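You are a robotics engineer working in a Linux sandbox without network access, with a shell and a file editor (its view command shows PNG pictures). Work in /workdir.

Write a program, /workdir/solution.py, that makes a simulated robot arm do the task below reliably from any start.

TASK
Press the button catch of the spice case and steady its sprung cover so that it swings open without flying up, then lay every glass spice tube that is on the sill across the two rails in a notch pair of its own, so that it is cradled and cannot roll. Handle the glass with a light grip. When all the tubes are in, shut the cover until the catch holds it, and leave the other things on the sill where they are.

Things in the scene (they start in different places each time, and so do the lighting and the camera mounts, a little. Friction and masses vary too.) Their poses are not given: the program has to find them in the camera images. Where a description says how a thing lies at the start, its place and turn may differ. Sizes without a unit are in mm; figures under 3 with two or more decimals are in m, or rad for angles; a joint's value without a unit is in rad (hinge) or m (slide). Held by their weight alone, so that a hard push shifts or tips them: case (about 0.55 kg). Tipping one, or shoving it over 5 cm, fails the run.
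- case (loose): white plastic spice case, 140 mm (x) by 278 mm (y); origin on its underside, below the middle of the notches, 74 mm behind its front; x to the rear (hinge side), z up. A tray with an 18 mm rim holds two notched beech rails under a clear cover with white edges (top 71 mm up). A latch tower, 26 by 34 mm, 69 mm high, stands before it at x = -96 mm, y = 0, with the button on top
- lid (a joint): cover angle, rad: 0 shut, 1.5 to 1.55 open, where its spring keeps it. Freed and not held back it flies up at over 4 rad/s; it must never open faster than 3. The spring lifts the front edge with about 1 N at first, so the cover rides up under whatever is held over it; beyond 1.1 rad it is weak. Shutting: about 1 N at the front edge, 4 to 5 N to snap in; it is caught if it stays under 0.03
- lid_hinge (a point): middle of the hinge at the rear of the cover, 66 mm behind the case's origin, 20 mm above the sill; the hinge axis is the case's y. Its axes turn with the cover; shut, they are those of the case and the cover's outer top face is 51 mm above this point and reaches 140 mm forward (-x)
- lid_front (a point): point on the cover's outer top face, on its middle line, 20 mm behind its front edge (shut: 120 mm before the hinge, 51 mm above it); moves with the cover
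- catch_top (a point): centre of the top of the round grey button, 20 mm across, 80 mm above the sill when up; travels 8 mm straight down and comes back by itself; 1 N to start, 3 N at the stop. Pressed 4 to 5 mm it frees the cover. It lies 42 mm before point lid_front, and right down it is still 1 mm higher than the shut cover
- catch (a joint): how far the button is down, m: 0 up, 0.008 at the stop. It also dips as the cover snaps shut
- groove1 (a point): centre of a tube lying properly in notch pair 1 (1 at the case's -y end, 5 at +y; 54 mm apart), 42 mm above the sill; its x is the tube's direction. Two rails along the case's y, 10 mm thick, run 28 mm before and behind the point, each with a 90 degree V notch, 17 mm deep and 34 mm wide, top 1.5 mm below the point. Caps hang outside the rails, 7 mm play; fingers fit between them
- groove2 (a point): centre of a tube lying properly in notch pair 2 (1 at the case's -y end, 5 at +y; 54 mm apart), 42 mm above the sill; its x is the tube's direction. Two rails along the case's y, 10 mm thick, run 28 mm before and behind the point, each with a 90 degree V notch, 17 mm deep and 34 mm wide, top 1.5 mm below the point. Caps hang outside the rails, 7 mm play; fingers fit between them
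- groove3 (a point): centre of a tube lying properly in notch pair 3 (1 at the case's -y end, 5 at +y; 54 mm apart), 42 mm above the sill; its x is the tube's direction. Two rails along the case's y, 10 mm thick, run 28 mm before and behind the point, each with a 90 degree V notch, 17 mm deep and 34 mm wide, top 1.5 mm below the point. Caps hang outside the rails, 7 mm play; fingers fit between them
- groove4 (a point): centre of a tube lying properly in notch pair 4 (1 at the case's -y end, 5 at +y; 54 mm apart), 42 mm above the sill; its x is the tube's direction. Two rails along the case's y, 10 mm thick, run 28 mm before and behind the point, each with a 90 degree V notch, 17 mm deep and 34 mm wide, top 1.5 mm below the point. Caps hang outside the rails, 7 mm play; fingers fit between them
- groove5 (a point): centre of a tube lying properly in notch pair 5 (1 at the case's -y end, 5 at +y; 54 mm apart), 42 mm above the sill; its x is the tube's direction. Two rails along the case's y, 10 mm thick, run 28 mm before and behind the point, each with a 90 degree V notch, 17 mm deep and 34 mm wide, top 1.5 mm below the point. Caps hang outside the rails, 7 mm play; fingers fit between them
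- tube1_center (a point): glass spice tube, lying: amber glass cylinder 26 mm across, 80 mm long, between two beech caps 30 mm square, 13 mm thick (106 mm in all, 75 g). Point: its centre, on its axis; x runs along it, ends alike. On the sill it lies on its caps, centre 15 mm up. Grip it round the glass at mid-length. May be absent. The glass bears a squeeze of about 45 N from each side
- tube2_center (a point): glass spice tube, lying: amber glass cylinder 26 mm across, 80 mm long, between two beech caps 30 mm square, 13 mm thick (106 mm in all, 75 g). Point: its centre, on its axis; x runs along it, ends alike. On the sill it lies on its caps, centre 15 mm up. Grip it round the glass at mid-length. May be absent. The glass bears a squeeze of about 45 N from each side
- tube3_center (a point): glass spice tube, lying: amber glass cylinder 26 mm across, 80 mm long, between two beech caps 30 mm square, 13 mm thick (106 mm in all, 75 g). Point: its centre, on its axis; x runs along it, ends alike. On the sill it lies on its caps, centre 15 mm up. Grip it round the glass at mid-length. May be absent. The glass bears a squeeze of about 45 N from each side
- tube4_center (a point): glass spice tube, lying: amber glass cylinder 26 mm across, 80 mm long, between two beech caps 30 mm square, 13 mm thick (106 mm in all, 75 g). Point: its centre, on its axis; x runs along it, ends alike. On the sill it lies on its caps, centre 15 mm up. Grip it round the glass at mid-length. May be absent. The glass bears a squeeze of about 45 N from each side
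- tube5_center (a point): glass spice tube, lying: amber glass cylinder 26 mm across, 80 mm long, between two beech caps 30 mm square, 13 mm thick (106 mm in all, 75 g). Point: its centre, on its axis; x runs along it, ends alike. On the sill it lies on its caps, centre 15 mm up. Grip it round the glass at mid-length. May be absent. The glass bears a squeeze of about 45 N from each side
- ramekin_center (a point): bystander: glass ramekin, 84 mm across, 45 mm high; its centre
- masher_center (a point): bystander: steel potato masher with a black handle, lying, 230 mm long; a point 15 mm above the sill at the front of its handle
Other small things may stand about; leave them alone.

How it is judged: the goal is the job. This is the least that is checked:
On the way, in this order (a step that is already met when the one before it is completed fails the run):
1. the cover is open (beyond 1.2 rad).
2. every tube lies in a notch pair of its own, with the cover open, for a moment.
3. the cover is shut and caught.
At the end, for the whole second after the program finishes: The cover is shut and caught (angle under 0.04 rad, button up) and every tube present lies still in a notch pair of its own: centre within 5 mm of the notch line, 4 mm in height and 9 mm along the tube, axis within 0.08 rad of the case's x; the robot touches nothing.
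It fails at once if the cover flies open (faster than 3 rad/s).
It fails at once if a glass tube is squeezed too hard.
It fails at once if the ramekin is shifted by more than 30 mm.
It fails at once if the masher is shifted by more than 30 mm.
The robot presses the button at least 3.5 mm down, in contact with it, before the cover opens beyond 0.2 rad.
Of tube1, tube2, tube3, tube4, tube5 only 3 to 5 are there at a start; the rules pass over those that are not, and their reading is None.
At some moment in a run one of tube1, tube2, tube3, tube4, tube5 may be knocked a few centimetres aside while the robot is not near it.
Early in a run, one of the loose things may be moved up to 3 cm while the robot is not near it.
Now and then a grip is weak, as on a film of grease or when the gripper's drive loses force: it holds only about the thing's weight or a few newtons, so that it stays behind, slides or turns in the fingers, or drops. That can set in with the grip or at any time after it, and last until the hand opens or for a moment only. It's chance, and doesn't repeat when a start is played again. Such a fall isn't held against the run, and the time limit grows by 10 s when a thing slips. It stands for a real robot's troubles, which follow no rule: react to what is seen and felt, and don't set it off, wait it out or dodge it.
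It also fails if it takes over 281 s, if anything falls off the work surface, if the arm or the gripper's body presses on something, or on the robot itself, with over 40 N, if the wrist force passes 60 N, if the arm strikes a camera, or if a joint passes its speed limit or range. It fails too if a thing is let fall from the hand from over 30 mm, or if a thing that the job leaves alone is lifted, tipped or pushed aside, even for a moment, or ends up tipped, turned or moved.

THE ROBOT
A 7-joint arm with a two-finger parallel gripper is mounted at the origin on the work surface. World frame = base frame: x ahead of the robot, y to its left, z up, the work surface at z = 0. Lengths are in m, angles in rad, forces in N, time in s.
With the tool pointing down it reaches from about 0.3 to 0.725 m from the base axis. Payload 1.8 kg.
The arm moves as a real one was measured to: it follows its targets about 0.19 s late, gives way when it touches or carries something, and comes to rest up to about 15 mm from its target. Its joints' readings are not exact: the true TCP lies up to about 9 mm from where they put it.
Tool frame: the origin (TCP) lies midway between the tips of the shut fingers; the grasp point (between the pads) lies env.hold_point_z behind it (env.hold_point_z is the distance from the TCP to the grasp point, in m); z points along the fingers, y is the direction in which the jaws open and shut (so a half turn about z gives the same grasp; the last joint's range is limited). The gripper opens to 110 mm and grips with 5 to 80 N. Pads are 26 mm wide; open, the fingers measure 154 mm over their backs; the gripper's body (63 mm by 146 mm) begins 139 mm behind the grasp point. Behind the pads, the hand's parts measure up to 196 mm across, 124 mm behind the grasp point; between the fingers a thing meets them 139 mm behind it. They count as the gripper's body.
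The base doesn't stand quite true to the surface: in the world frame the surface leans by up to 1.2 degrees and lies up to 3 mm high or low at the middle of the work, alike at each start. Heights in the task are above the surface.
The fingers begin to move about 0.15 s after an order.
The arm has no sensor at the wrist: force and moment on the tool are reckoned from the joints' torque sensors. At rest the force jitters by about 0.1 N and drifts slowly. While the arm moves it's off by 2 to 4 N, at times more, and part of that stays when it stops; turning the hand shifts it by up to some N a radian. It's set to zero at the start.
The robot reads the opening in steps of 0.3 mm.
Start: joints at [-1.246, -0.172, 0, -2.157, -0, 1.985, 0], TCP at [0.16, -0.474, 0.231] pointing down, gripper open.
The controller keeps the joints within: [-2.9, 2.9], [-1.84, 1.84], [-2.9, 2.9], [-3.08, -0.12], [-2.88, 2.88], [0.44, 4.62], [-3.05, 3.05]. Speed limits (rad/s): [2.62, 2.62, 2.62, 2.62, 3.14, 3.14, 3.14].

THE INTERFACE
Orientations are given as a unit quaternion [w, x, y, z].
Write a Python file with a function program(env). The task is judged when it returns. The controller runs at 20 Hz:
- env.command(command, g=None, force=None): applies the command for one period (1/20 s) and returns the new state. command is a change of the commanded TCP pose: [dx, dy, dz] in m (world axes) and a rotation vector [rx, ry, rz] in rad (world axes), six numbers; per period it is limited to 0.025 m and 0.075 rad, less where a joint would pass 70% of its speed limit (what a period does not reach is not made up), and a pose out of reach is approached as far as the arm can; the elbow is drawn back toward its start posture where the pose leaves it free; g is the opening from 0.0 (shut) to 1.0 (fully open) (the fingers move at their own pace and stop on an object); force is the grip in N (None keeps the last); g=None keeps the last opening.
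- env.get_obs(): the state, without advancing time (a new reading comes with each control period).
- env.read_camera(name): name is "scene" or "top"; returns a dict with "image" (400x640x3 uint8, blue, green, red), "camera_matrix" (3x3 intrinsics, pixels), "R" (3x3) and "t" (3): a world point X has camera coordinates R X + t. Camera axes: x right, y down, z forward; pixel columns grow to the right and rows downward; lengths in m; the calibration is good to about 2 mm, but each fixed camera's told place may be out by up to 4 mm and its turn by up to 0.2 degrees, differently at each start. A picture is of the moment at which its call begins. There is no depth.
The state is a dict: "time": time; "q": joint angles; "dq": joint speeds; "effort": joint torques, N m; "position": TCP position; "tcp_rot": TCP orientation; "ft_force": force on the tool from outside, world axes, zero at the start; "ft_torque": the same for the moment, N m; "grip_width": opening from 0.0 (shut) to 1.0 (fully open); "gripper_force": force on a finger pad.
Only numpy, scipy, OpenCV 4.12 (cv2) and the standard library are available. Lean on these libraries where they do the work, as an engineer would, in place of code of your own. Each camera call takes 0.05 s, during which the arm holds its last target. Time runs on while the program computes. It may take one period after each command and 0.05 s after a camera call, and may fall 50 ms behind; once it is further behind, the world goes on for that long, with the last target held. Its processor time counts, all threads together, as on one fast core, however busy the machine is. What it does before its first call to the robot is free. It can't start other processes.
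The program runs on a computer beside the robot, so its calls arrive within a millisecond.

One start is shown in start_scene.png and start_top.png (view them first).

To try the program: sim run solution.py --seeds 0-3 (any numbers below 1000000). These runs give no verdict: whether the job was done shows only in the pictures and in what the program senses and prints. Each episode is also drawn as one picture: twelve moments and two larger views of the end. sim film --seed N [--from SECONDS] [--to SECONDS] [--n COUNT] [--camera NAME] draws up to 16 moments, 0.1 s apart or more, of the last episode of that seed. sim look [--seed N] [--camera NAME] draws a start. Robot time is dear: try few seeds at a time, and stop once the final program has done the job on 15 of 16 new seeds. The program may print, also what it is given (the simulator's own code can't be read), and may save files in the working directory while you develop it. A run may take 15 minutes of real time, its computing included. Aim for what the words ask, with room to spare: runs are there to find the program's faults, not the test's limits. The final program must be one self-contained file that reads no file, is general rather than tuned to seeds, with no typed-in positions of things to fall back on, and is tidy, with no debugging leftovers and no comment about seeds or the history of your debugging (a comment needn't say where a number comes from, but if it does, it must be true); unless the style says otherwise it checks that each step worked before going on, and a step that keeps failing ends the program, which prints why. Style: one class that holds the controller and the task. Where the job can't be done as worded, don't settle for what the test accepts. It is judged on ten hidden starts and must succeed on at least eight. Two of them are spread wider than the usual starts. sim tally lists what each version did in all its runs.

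View /workdir/start_scene.png

View /workdir/start_top.png

```bash
cd /workdir; ls -la; sim --help; sim run --help; sim look --help; sim film --help; nproc; python3 -c "import cv2,scipy,numpy,sys;print(cv2.__version__,scipy.__version__,numpy.__version__,sys.version)"
```

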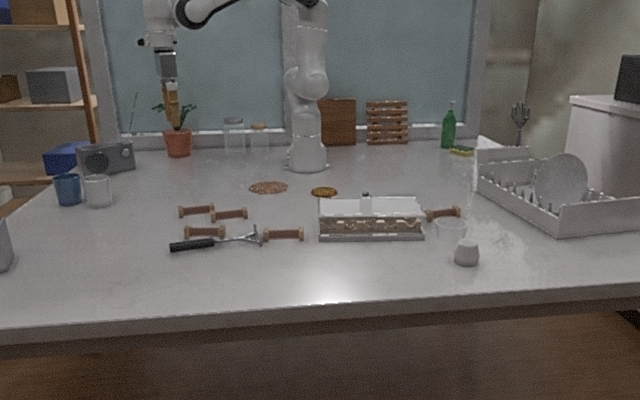

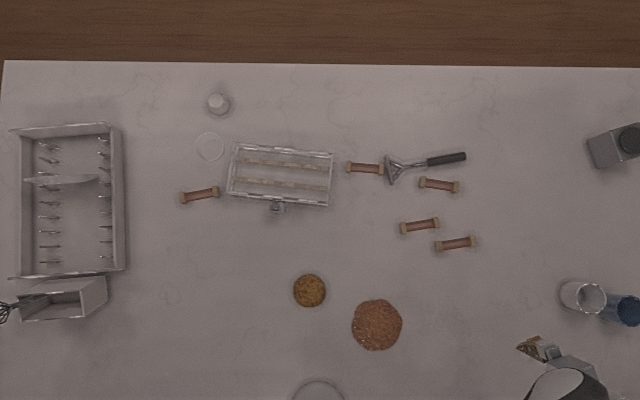

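```text
total 676
drwxr-xr-x  3 agent agent   4096 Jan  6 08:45 .
drwxr-xr-x 23 root  root    4096 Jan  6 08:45 ..
drwxr-xr-x  2 agent agent   4096 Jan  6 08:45 pics
-rw-r--r--  1 agent agent 372567 Jan  1  1970 start_scene.png
-rw-r--r--  1 agent agent 306947 Jan  1  1970 start_top.png
usage: sim [-h] {run,look,film,tally} ...

positional arguments:
  {run,look,film,tally}

options:
  -h, --help            show this help message and exit
usage: sim run [-h] [--seeds SEEDS] [--film] program

positional arguments:
  program

options:
  -h, --help     show this help message and exit
  --seeds SEEDS
  --film
usage: sim look [-h] [--seed SEED] [--camera CAMERA]

options:
  -h, --help       show this help message and exit
  --seed SEED
  --camera CAMERA
usage: sim film [-h] [--seed SEED] [--from START] [--to STOP] [--n N]
                [--camera CAMERA]

options:
  -h, --help       show this help message and exit
  --seed SEED
  --from START
  --to STOP
  --n N
  --camera CAMERA
4
4.12.0 1.16.1 2.3.5 3.13.15 (main, Aug  5 2026, 12:25:43) [GCC 15.3.0]
```

```bash
cd /workdir; mkdir -p dev data; cat > dev/cap.py <<'E'
import numpy as np, pickle, time, os
def program(env):
    o=env.get_obs()
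    d={'obs':o,'hp':env.hold_point_z}
    for c in ('top','scene'):
        d[c]=[env.read_camera(c) for i in range(8)]
    n=len(os.listdir('data'))
    pickle.dump(d,open('data/cap_%d.pkl'%time.time_ns(),'wb'))
    np.set_printoptions(precision=4,suppress=True)
    print(o,env.hold_point_z,[a for a in dir(env) if a[0]!='_'])
    for c in ('top','scene'):
        k=d[c][0]; print(c,k['camera_matrix'],k['R'],-np.array(k['R']).T@k['t'])
E
time sim run dev/cap.py --seeds 0-1; ls data pics; sim tally
```

```text
seed 0: ran (2.1 s)
  peaks (forces smoothed over 0.04 s; joint_speed as a share of its limit): {'wrist_N': 0.06, 'joint_speed': 0.0}
  printed:
    {'time': 0.0, 'q': array([-1.246 , -0.1716,  0.    , -2.1574, -0.    ,  1.985 ,  0.    ]), 'dq': array([-0.0009, -0.    , -0.0008,  0.0003,  0.0005,  0.0013, -0.0001]), 'effort': array([ -0.1224, -27.1938,  -0.3069,  25.1688,   0.7409,   2.6449,
             0.0688]), 'position': array([ 0.1595, -0.4736,  0.2308]), 'tcp_rot': array([-0.0002,  0.8121, -0.5835, -0.0003]), 'ft_force': array([0., 0., 0.]), 'ft_torque': array([-0.0022, -0.0014, -0.0033]), 'gripper_force': 0.0, 'grip_width': 1.0002352941176471} 0.0189 ['MotionError', 'command', 'get_obs', 'hold_point_z', 'read_camera']
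    top [[426.5125   0.     328.0241]
     [  0.     426.5125 192.665 ]
     [  0.       0.       1.    ]] [[-0.0059 -1.      0.0078]
     [-0.9884  0.0047 -0.1516]
     [ 0.1516 -0.0086 -0.9884]] [ 0.4066 -0.0107  1.2111]
    scene [[460.5437   0.     318.4137]
     [  0.     460.5437 193.409 ]
     [  0.       0.       1.    ]] [[ 0.133   0.9911  0.0003]
     [ 0.3724 -0.0497 -0.9267]
     [-0.9185  0.1233 -0.3757]] [ 1.7522 -0.1637  0.5541]
seed 1: ran (2.1 s)
  peaks (forces smoothed over 0.04 s; joint_speed as a share of its limit): {'wrist_N': 0.06, 'joint_speed': 0.0}
  printed:
    {'time': 0.0, 'q': array([-1.246 , -0.1716,  0.    , -2.1574,  0.    ,  1.9851, -0.    ]), 'dq': array([-0.0008,  0.0003,  0.0009,  0.001 ,  0.0006,  0.0006,  0.0002]), 'effort': array([ -0.1208, -27.1825,  -0.3014,  25.1823,   0.751 ,   2.6492,
             0.0687]), 'position': array([ 0.1595, -0.4736,  0.2307]), 'tcp_rot': array([-0.0002,  0.8121, -0.5835, -0.0003]), 'ft_force': array([0., 0., 0.]), 'ft_torque': array([ 0.0033, -0.0074,  0.0022]), 'gripper_force': 0.0, 'grip_width': 1.0002352941176471} 0.0189 ['MotionError', 'command', 'get_obs', 'hold_point_z', 'read_camera']
    top [[426.5125   0.     328.0241]
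     [  0.     426.5125 192.665 ]
     [  0.       0.       1.    ]] [[-0.02   -0.9998  0.0032]
     [-0.9869  0.0193 -0.1602]
     [ 0.1601 -0.0063 -0.9871]] [ 0.3914 -0.0008  1.2336]
    scene [[460.5437   0.     318.4137]
     [  0.     460.5437 193.409 ]
     [  0.       0.       1.    ]] [[ 0.1563  0.9877  0.0036]
     [ 0.3495 -0.0519 -0.9355]
     [-0.9238  0.1475 -0.3533]] [ 1.7544 -0.1859  0.5178]
2 run
data:
cap_1799225309990506713.pkl
cap_1799225310012809076.pkl

pics:
version 1, dev/cap.py: 2 runs, on seeds 0-1; peak wrist force 0 N, highest fall 0 mm, largest shift of a thing to be left alone 0 mm
The program as it stands hasn't run.

real	0m4.661s
user	0m0.020s
sys	0m0.007s
```

```bash
cd /workdir; for s in 2 3 4 5 6 7; do sim look --seed $s --camera top; done; ls pics; cat > dev/v.py <<'E'
import pickle,glob,cv2,numpy as np
fs=sorted(glob.glob('data/cap_*'))
for i,f in enumerate(fs):
    d=pickle.load(open(f,'rb'))
    for c in ('top','scene'):
        ims=np.array([k['image'] for k in d[c]],float)
        print(c,ims.std(0).mean(),ims.mean((1,2,3)))
        m=ims.mean(0)
        cv2.imwrite(f'data/m{i}_{c}.png',m)
        r=m[80:300,150:500] if c=='top' else m[150:300,150:500]
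        cv2.imwrite(f'data/z{i}_{c}.png',cv2.resize(np.clip(r*1.4,0,255),None,fx=4.5,fy=4.5,interpolation=cv2.INTER_CUBIC))
E
python3 dev/v.py
```

View /workdir/data/z0_top.png

View /workdir/data/z0_scene.png

```text
picture: /workdir/pics/look_1.png
picture: /workdir/pics/look_2.png
picture: /workdir/pics/look_3.png
picture: /workdir/pics/look_4.png
picture: /workdir/pics/look_5.png
picture: /workdir/pics/look_6.png
look_1.png
look_2.png
look_3.png
look_4.png
look_5.png
look_6.png
top 1.8064234119552802 [109.97198828 109.96446745 109.96926172 109.97158073 109.96933854
 109.9682474  109.97088542 109.97473828]
scene 3.502236208270885 [95.52922266 95.525125   95.52904167 95.53173698 95.52815234 95.53105078
 95.53151302 95.53161979]
top 1.7456956124414738 [105.47900781 105.47698828 105.47732682 105.47625521 105.47432422
 105.47345573 105.47590755 105.47544531]
scene 3.1280871823122105 [99.63954948 99.63585677 99.63572526 99.64064323 99.64274089 99.6359974
 99.64377604 99.63529818]
[ WARN:0@0.066] global loadsave.cpp:1063 imwrite_ Unsupported depth image for selected encoder is fallbacked to CV_8U.
```

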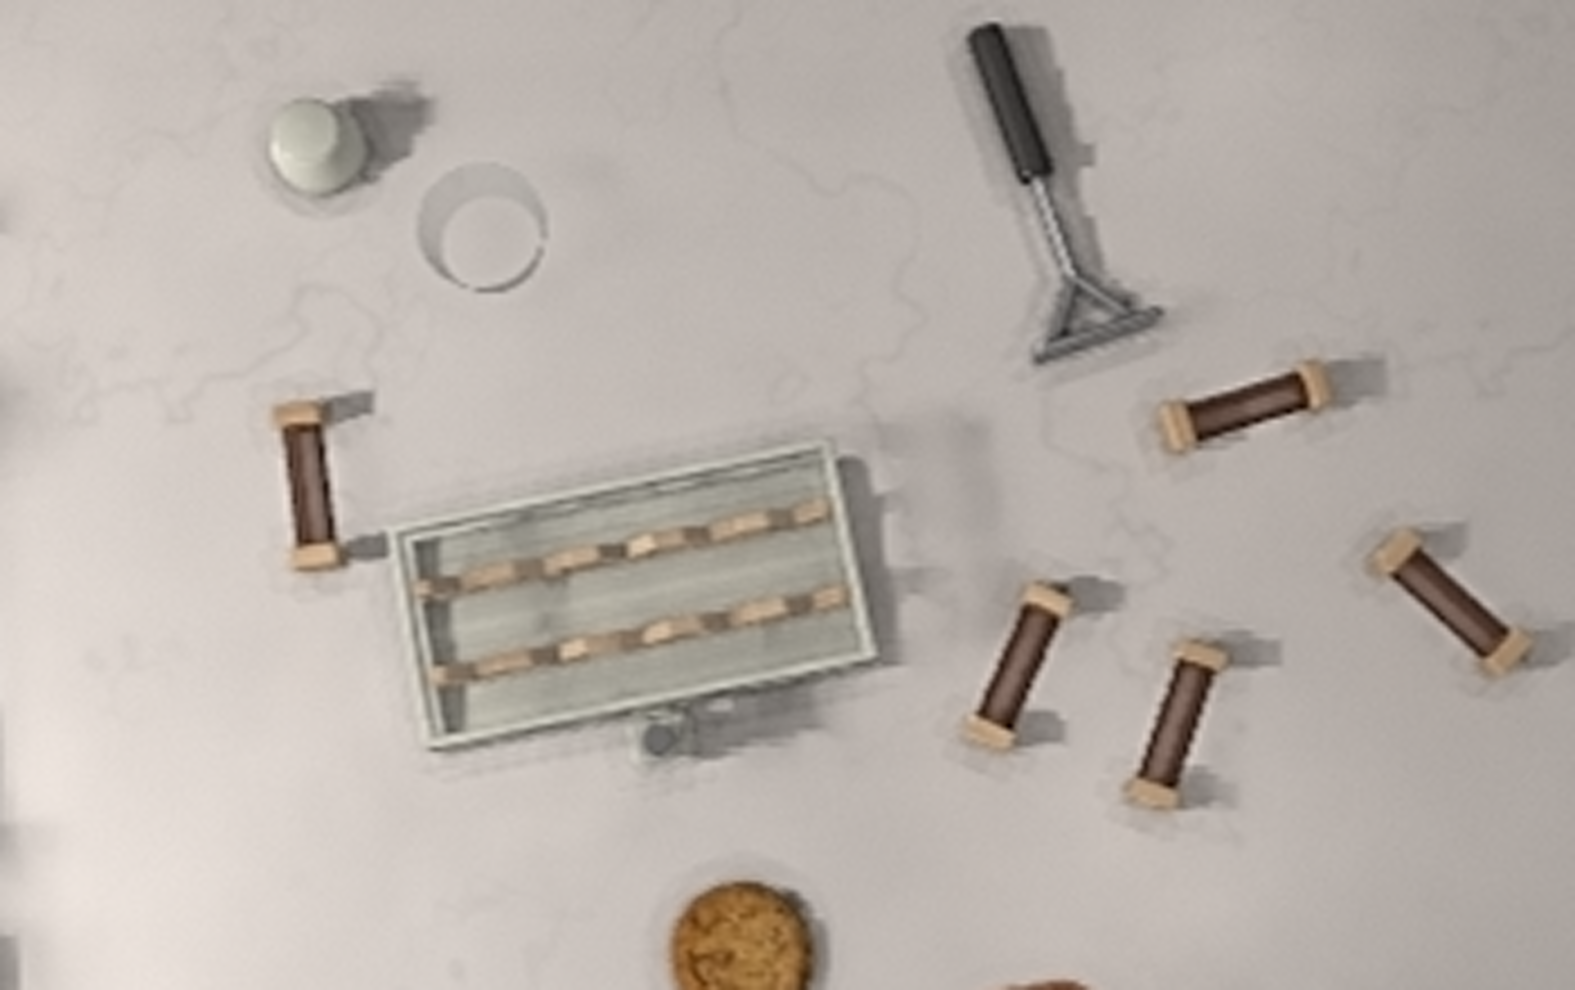

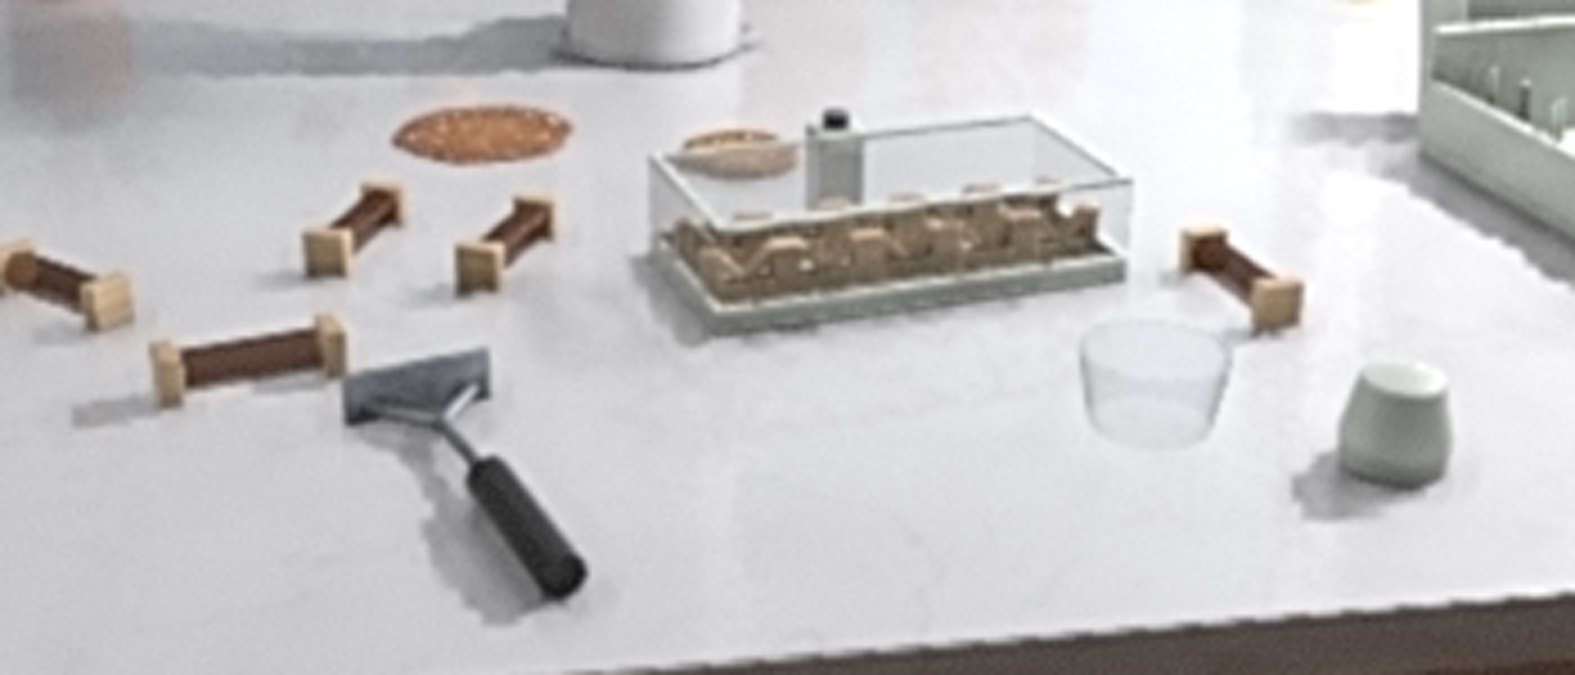

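```bash
cd /workdir; for s in 8 9 10 11 12 13; do sim look --seed $s --camera top >/dev/null; done; python3 -c "
import cv2,numpy as np
ims=[cv2.imread(f'pics/look_{i}.png') for i in range(1,13)]
print(ims[0].shape)
cv2.imwrite('data/a.png',np.vstack([np.hstack(ims[i:i+3]) for i in range(0,12,3)]))"
```

View /workdir/data/a.png

```text
(400, 640, 3)
```

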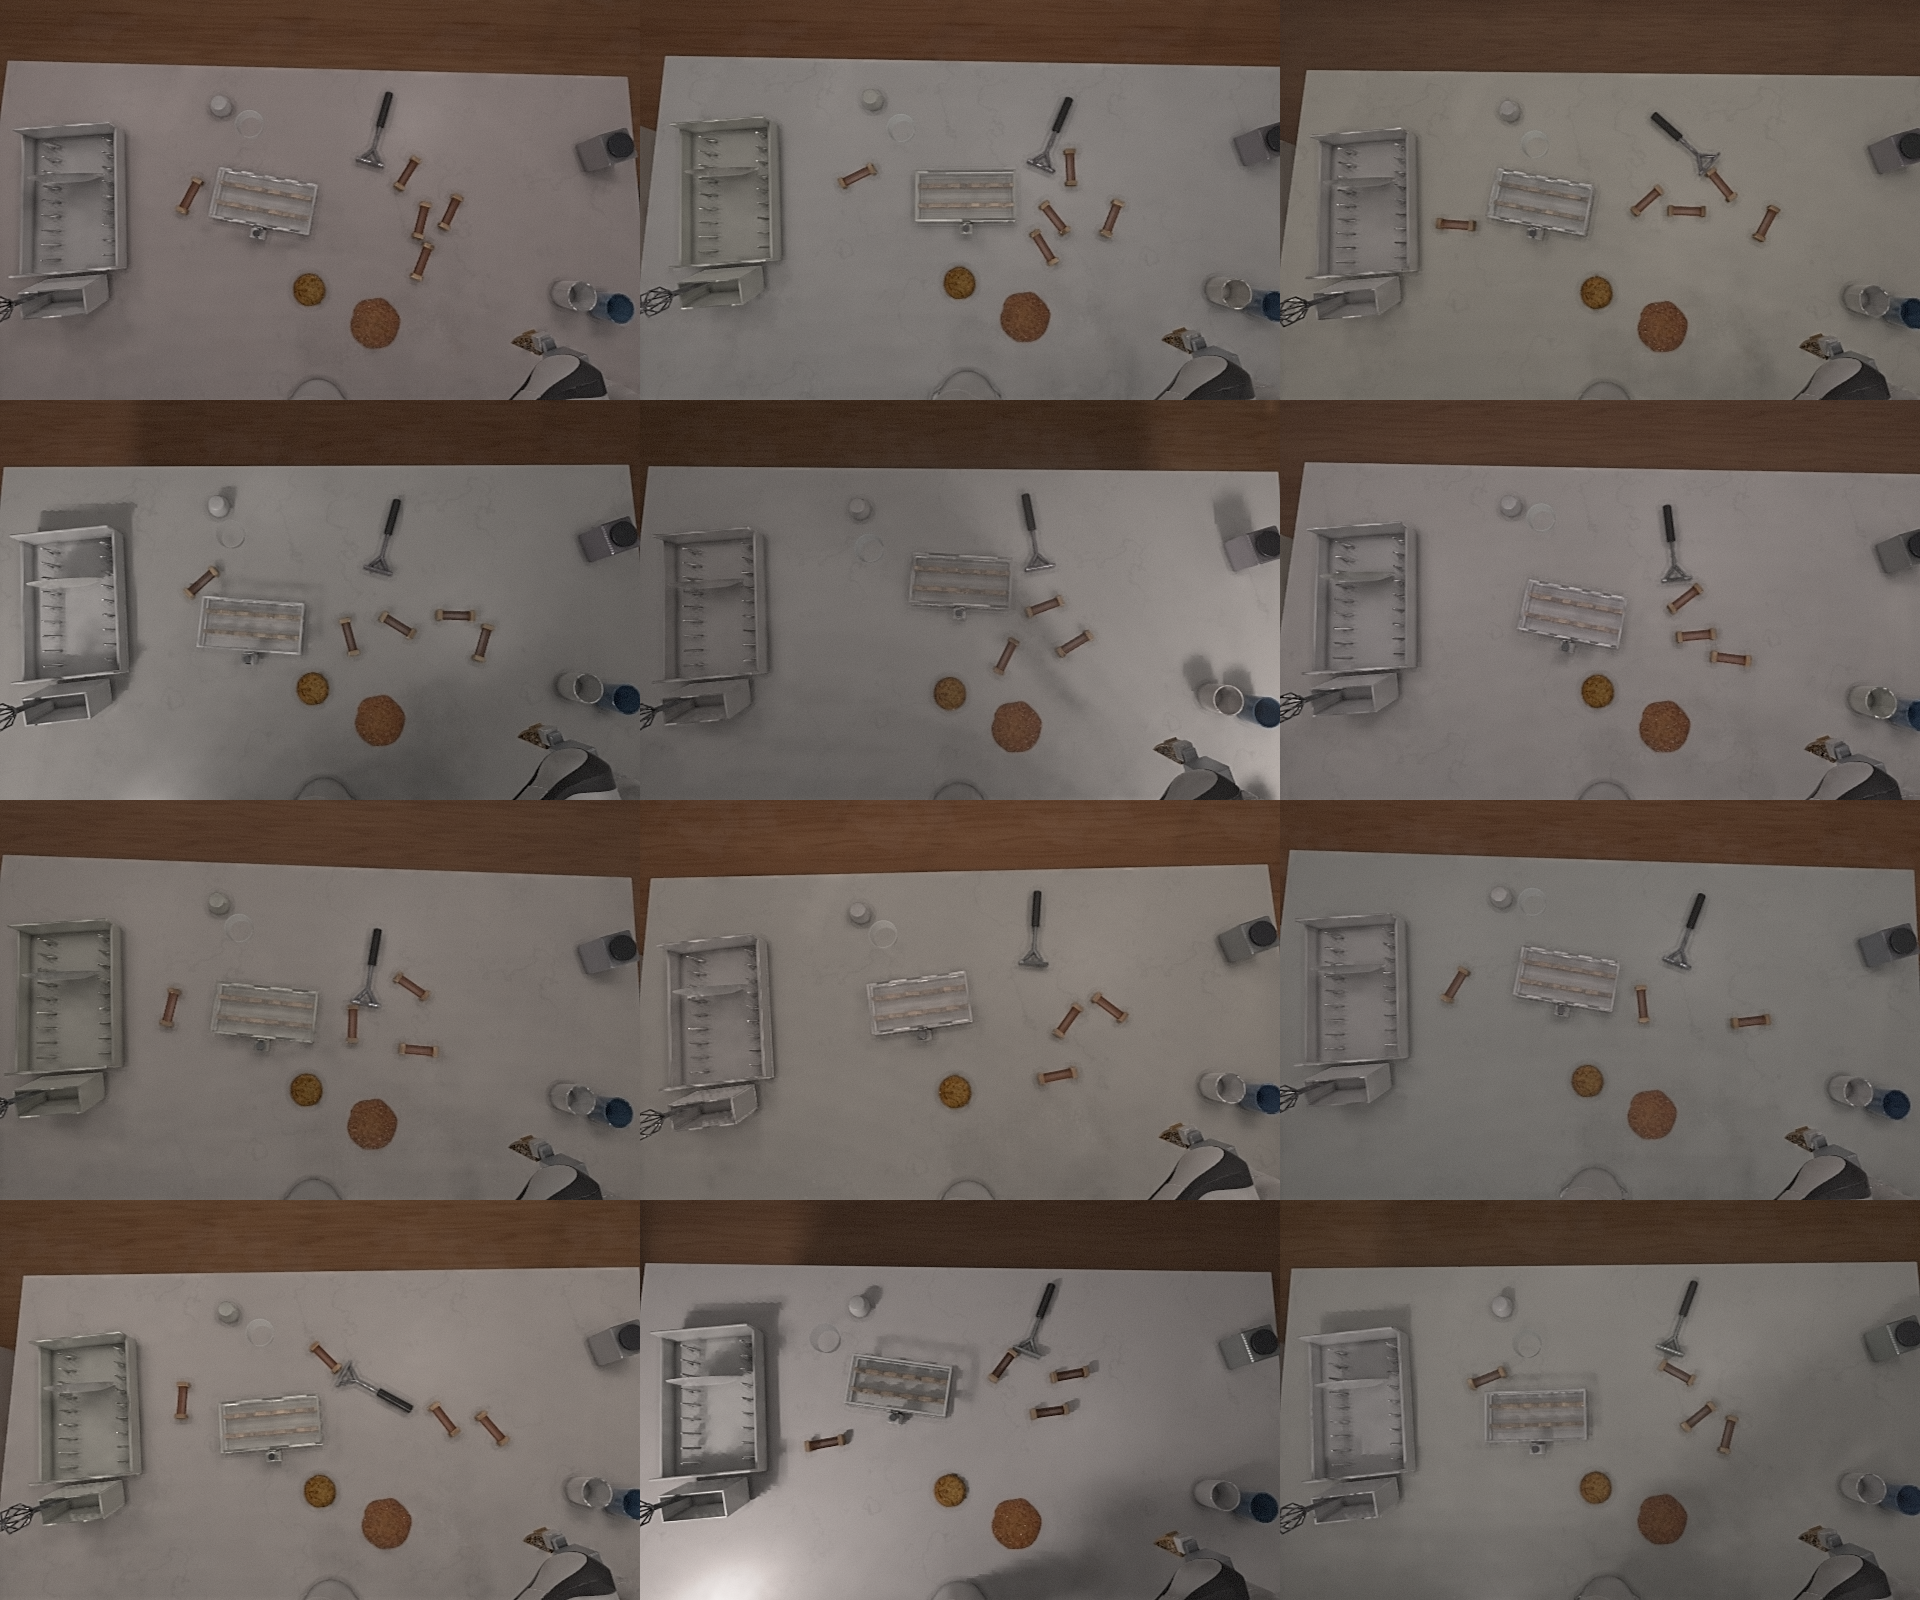

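```bash
cd /workdir; cat > dev/ex1.py <<'E'
import numpy as np, pickle
from scipy.spatial.transform import Rotation as Ro
def rot(o): w,x,y,z=o['tcp_rot']; return Ro.from_quat([x,y,z,w])
def program(env):
    log=[];shots=[]
    o=env.get_obs(); S=dict(p=o['position'].copy(),R=rot(o))
    def step(p,R,g=None):
        o=env.command(np.r_[p-S['p'],(R*S['R'].inv()).as_rotvec()],g,20); S['p']=p;S['R']=R
        log.append(dict(o,cp=p,cq=R.as_quat())); return o
    def move(p,R,g=None,v=.25,w=.8,wait=16):
        p=np.array(p,float);p0,R0=S['p'],S['R']; rv=(R*R0.inv()).as_rotvec()
        n=int(max(np.linalg.norm(p-p0)/v,np.linalg.norm(rv)/w)*1.5*20)+2
        for i in range(1,n+1):
            s=i/n;s=s*s*(3-2*s); step(p0+s*(p-p0),Ro.from_rotvec(s*rv)*R0,g)
        for i in range(wait): o=step(p,R,g)
        return log[-1]
    def shot(tag):
        d=dict(tag=tag,obs=env.get_obs())
        for c in('top','scene'):
            k=[env.read_camera(c) for i in range(3)]; d[c]=dict(k[0],image=np.mean([a['image'] for a in k],0).astype(np.float32))
        shots.append(d); o=d['obs']
        print(tag,np.round(1e3*(o['position']-S['p']),1),np.round((rot(o)*S['R'].inv()).as_rotvec(),3),np.round(o['ft_force'],1),np.round(o['q'],2))
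    def ori(yaw,tilt=0,roll=0): return Ro.from_rotvec([roll,0,0])*Ro.from_rotvec([0,-tilt,0])*Ro.from_rotvec([0,0,yaw])*Ro.from_rotvec([np.pi,0,0])
    def touch(x,y):
        move([x,y,.05],ori(0),0); p=S['p'].copy(); f0=None
        for i in range(120):
            p=p-[0,0,.001]; o=step(p,S['R'])
            if i==15:f0=o['ft_force'][2]
            if f0 is not None and o['ft_force'][2]-f0>7:break
        for i in range(8): o=step(p,S['R'])
        print('touch',o['position'],p,o['ft_force']); shot('touch'); move([x,y,.13],ori(0),0,wait=0)
    shot('start')
    move([.45,-.1,.2],ori(0),1); shot('a')
    move([.45,-.1,.2],ori(0),0,wait=25); shot('b')
    move([.45,-.1,.2],ori(-np.pi/2),.4); shot('c')
    move([.55,0,.2],ori(0,.8),.4); shot('d')
    move([.55,0,.2],ori(0,1.2),1); shot('e')
    move([.55,0,.2],ori(0,1.2),0,wait=25); shot('f')
    move([.55,0,.3],ori(-np.pi/2,.9),.4); shot('g')
    move([.55,0,.15],ori(0,0),0); shot('h')
    move([.42,-.02,.13],ori(0,0),0,wait=0)
    for xy in[(.42,-.02),(.68,0),(.45,.32),(.38,-.4)]:
        move([*xy,.13],ori(0,0),0,wait=0); touch(*xy)
    pickle.dump((log,shots),open('data/ex1.pkl','wb'))
E
sim run dev/ex1.py --seeds 0; ls pics
```

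```text
seed 0: stopped at 58.40 s: the program stopped with an error, or used up its computing time (58.4 s)
  peaks (forces smoothed over 0.04 s; joint_speed as a share of its limit): {'wrist_N': 33.84, 'joint_speed': 0.57}
  printed:
    Traceback (most recent call last):
      File "/workdir/dev/ex1.py", line 44, in program
        pickle.dump((log,shots),open('data/ex1.pkl','wb'))
        ~~~~~~~~~~~^^^^^^^^^^^^^^^^^^^^^^^^^^^^^^^^^^^^^^^
    OSError: [Errno 27] File too large
    start [0. 0. 0.] [0. 0. 0.] [0. 0. 0.] [-1.25 -0.17  0.   -2.16 -0.    1.99  0.  ]
    a [-7.4  3.4 -1.9] [ 0.01   0.007 -0.017] [-12.3  -4.5  -0.7] [-0.47 -0.29  0.23 -2.35  0.08  2.06 -0.27]
    b [-7.7  3.3 -1.9] [0.014 0.007 0.001] [-11.8  -4.7  -0.6] [-0.38 -0.28  0.15 -2.35  0.06  2.06 -0.27]
    c [-7.9  3.1 -2.3] [0.014 0.008 0.007] [ 1.2 -1.9 -0.2] [-0.36 -0.28  0.13 -2.35  0.05  2.06  1.3 ]
    d [-1.8  0.2 -2.5] [ 0.006  0.016 -0.017] [-9.3 -4.4 -5.1] [-0.18 -0.37  0.04 -2.91 -0.52  3.35  0.44]
    e [-4.   1.9 -6.2] [0.014 0.022 0.006] [-5.5 -3.1 -8.2] [-0.52  0.17  0.52 -3.05  0.01  4.37 -0.07]
    f [-4.   1.9 -6.2] [0.014 0.022 0.006] [-5.2 -3.2 -8.3] [-0.52  0.17  0.52 -3.05  0.01  4.37 -0.07]
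    g [-0.8 -5.9 -7.1] [-0.026  0.003  0.001] [1.4 0.1 2.3] [-0.04 -0.62  0.11 -2.92  0.31  3.2   1.33]
    h [-1.8  3.4 -2.9] [ 0.012 -0.012 -0.02 ] [-10.5  -3.6   1.9] [ 0.21  0.04 -0.21 -2.14  0.02  2.19  0.  ]
    touch [ 0.41735406 -0.02303129  0.00110327] [ 0.42  -0.02  -0.006] [-11.87097027  -3.86616057   9.04811012]
    touch [-2.6 -3.   7.1] [-0.012  0.011 -0.009] [-11.9  -3.9   9. ] [-0.   -0.01 -0.05 -2.66 -0.03  2.64 -0.02]
    touch [ 0.67631356 -0.00674716  0.00349992] [ 0.68   0.    -0.015] [-12.39652941  -3.0003829   11.11569444]
    touch [-3.7 -6.7 18.5] [-0.013  0.012  0.016] [-12.4  -3.   11.1] [-0.01  0.61  0.   -1.68 -0.02  2.28 -0.01]
    touch [0.45471948 0.32129125 0.06900067] [0.45 0.32 0.02] [-16.97634124  -8.02103783  28.03915111]
    touch [ 4.7  1.3 49. ] [ 0.009 -0.017  0.009] [-17.  -8.  28.] [ 0.55  0.17  0.06 -2.2  -0.02  2.38  0.62]
    touch [ 0.37979826 -0.39645527  0.0032301 ] [ 0.38  -0.4   -0.011] [-12.41399896  -2.12440956  11.85704164]
    touch [-0.2  3.5 14.2] [ 0.016  0.001 -0.004] [-12.4  -2.1  11.9] [-0.73  0.29 -0.08 -2.21  0.05  2.49 -0.85]
seed 0 drawn, picture: /workdir/pics/film_3_0.png
1 run
film_3_0.png
look_1.png
look_10.png
look_11.png
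look_12.png
look_2.png
look_3.png
look_4.png
look_5.png
look_6.png
look_7.png
look_8.png
look_9.png
```

View /workdir/pics/film_3_0.png

```bash
cd /workdir; ls -la data
```

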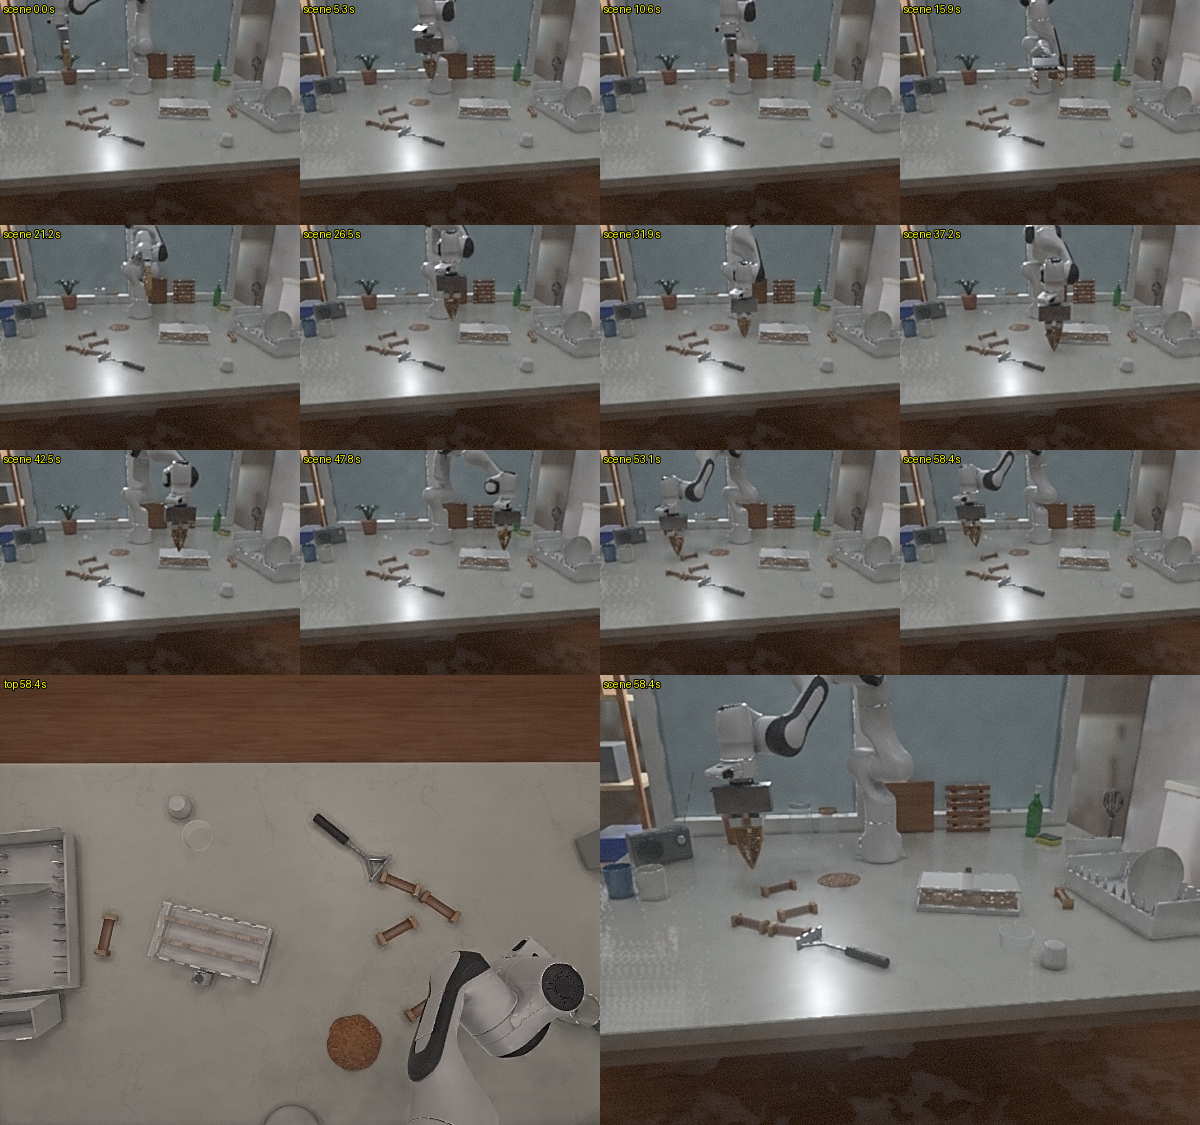

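```text
total 98860
drwxr-xr-x 2 agent agent     4096 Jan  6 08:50 .
drwxr-xr-x 5 agent agent     4096 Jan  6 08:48 ..
-rw-r--r-- 1 agent agent  4540015 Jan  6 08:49 a.png
-rw-r--r-- 1 agent agent 12293987 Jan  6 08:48 cap_1799225309990506713.pkl
-rw-r--r-- 1 agent agent 12293987 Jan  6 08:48 cap_1799225310012809076.pkl
-rw-r--r-- 1 agent agent 67108864 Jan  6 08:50 ex1.pkl
-rw-r--r-- 1 agent agent   364394 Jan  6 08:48 m0_scene.png
-rw-r--r-- 1 agent agent   301601 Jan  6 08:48 m0_top.png
-rw-r--r-- 1 agent agent   350894 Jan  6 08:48 m1_scene.png
-rw-r--r-- 1 agent agent   286236 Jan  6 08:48 m1_top.png
-rw-r--r-- 1 agent agent   823512 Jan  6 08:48 z0_scene.png
-rw-r--r-- 1 agent agent  1103607 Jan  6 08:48 z0_top.png
-rw-r--r-- 1 agent agent   715819 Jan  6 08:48 z1_scene.png
-rw-r--r-- 1 agent agent  1021929 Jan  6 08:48 z1_top.png
```

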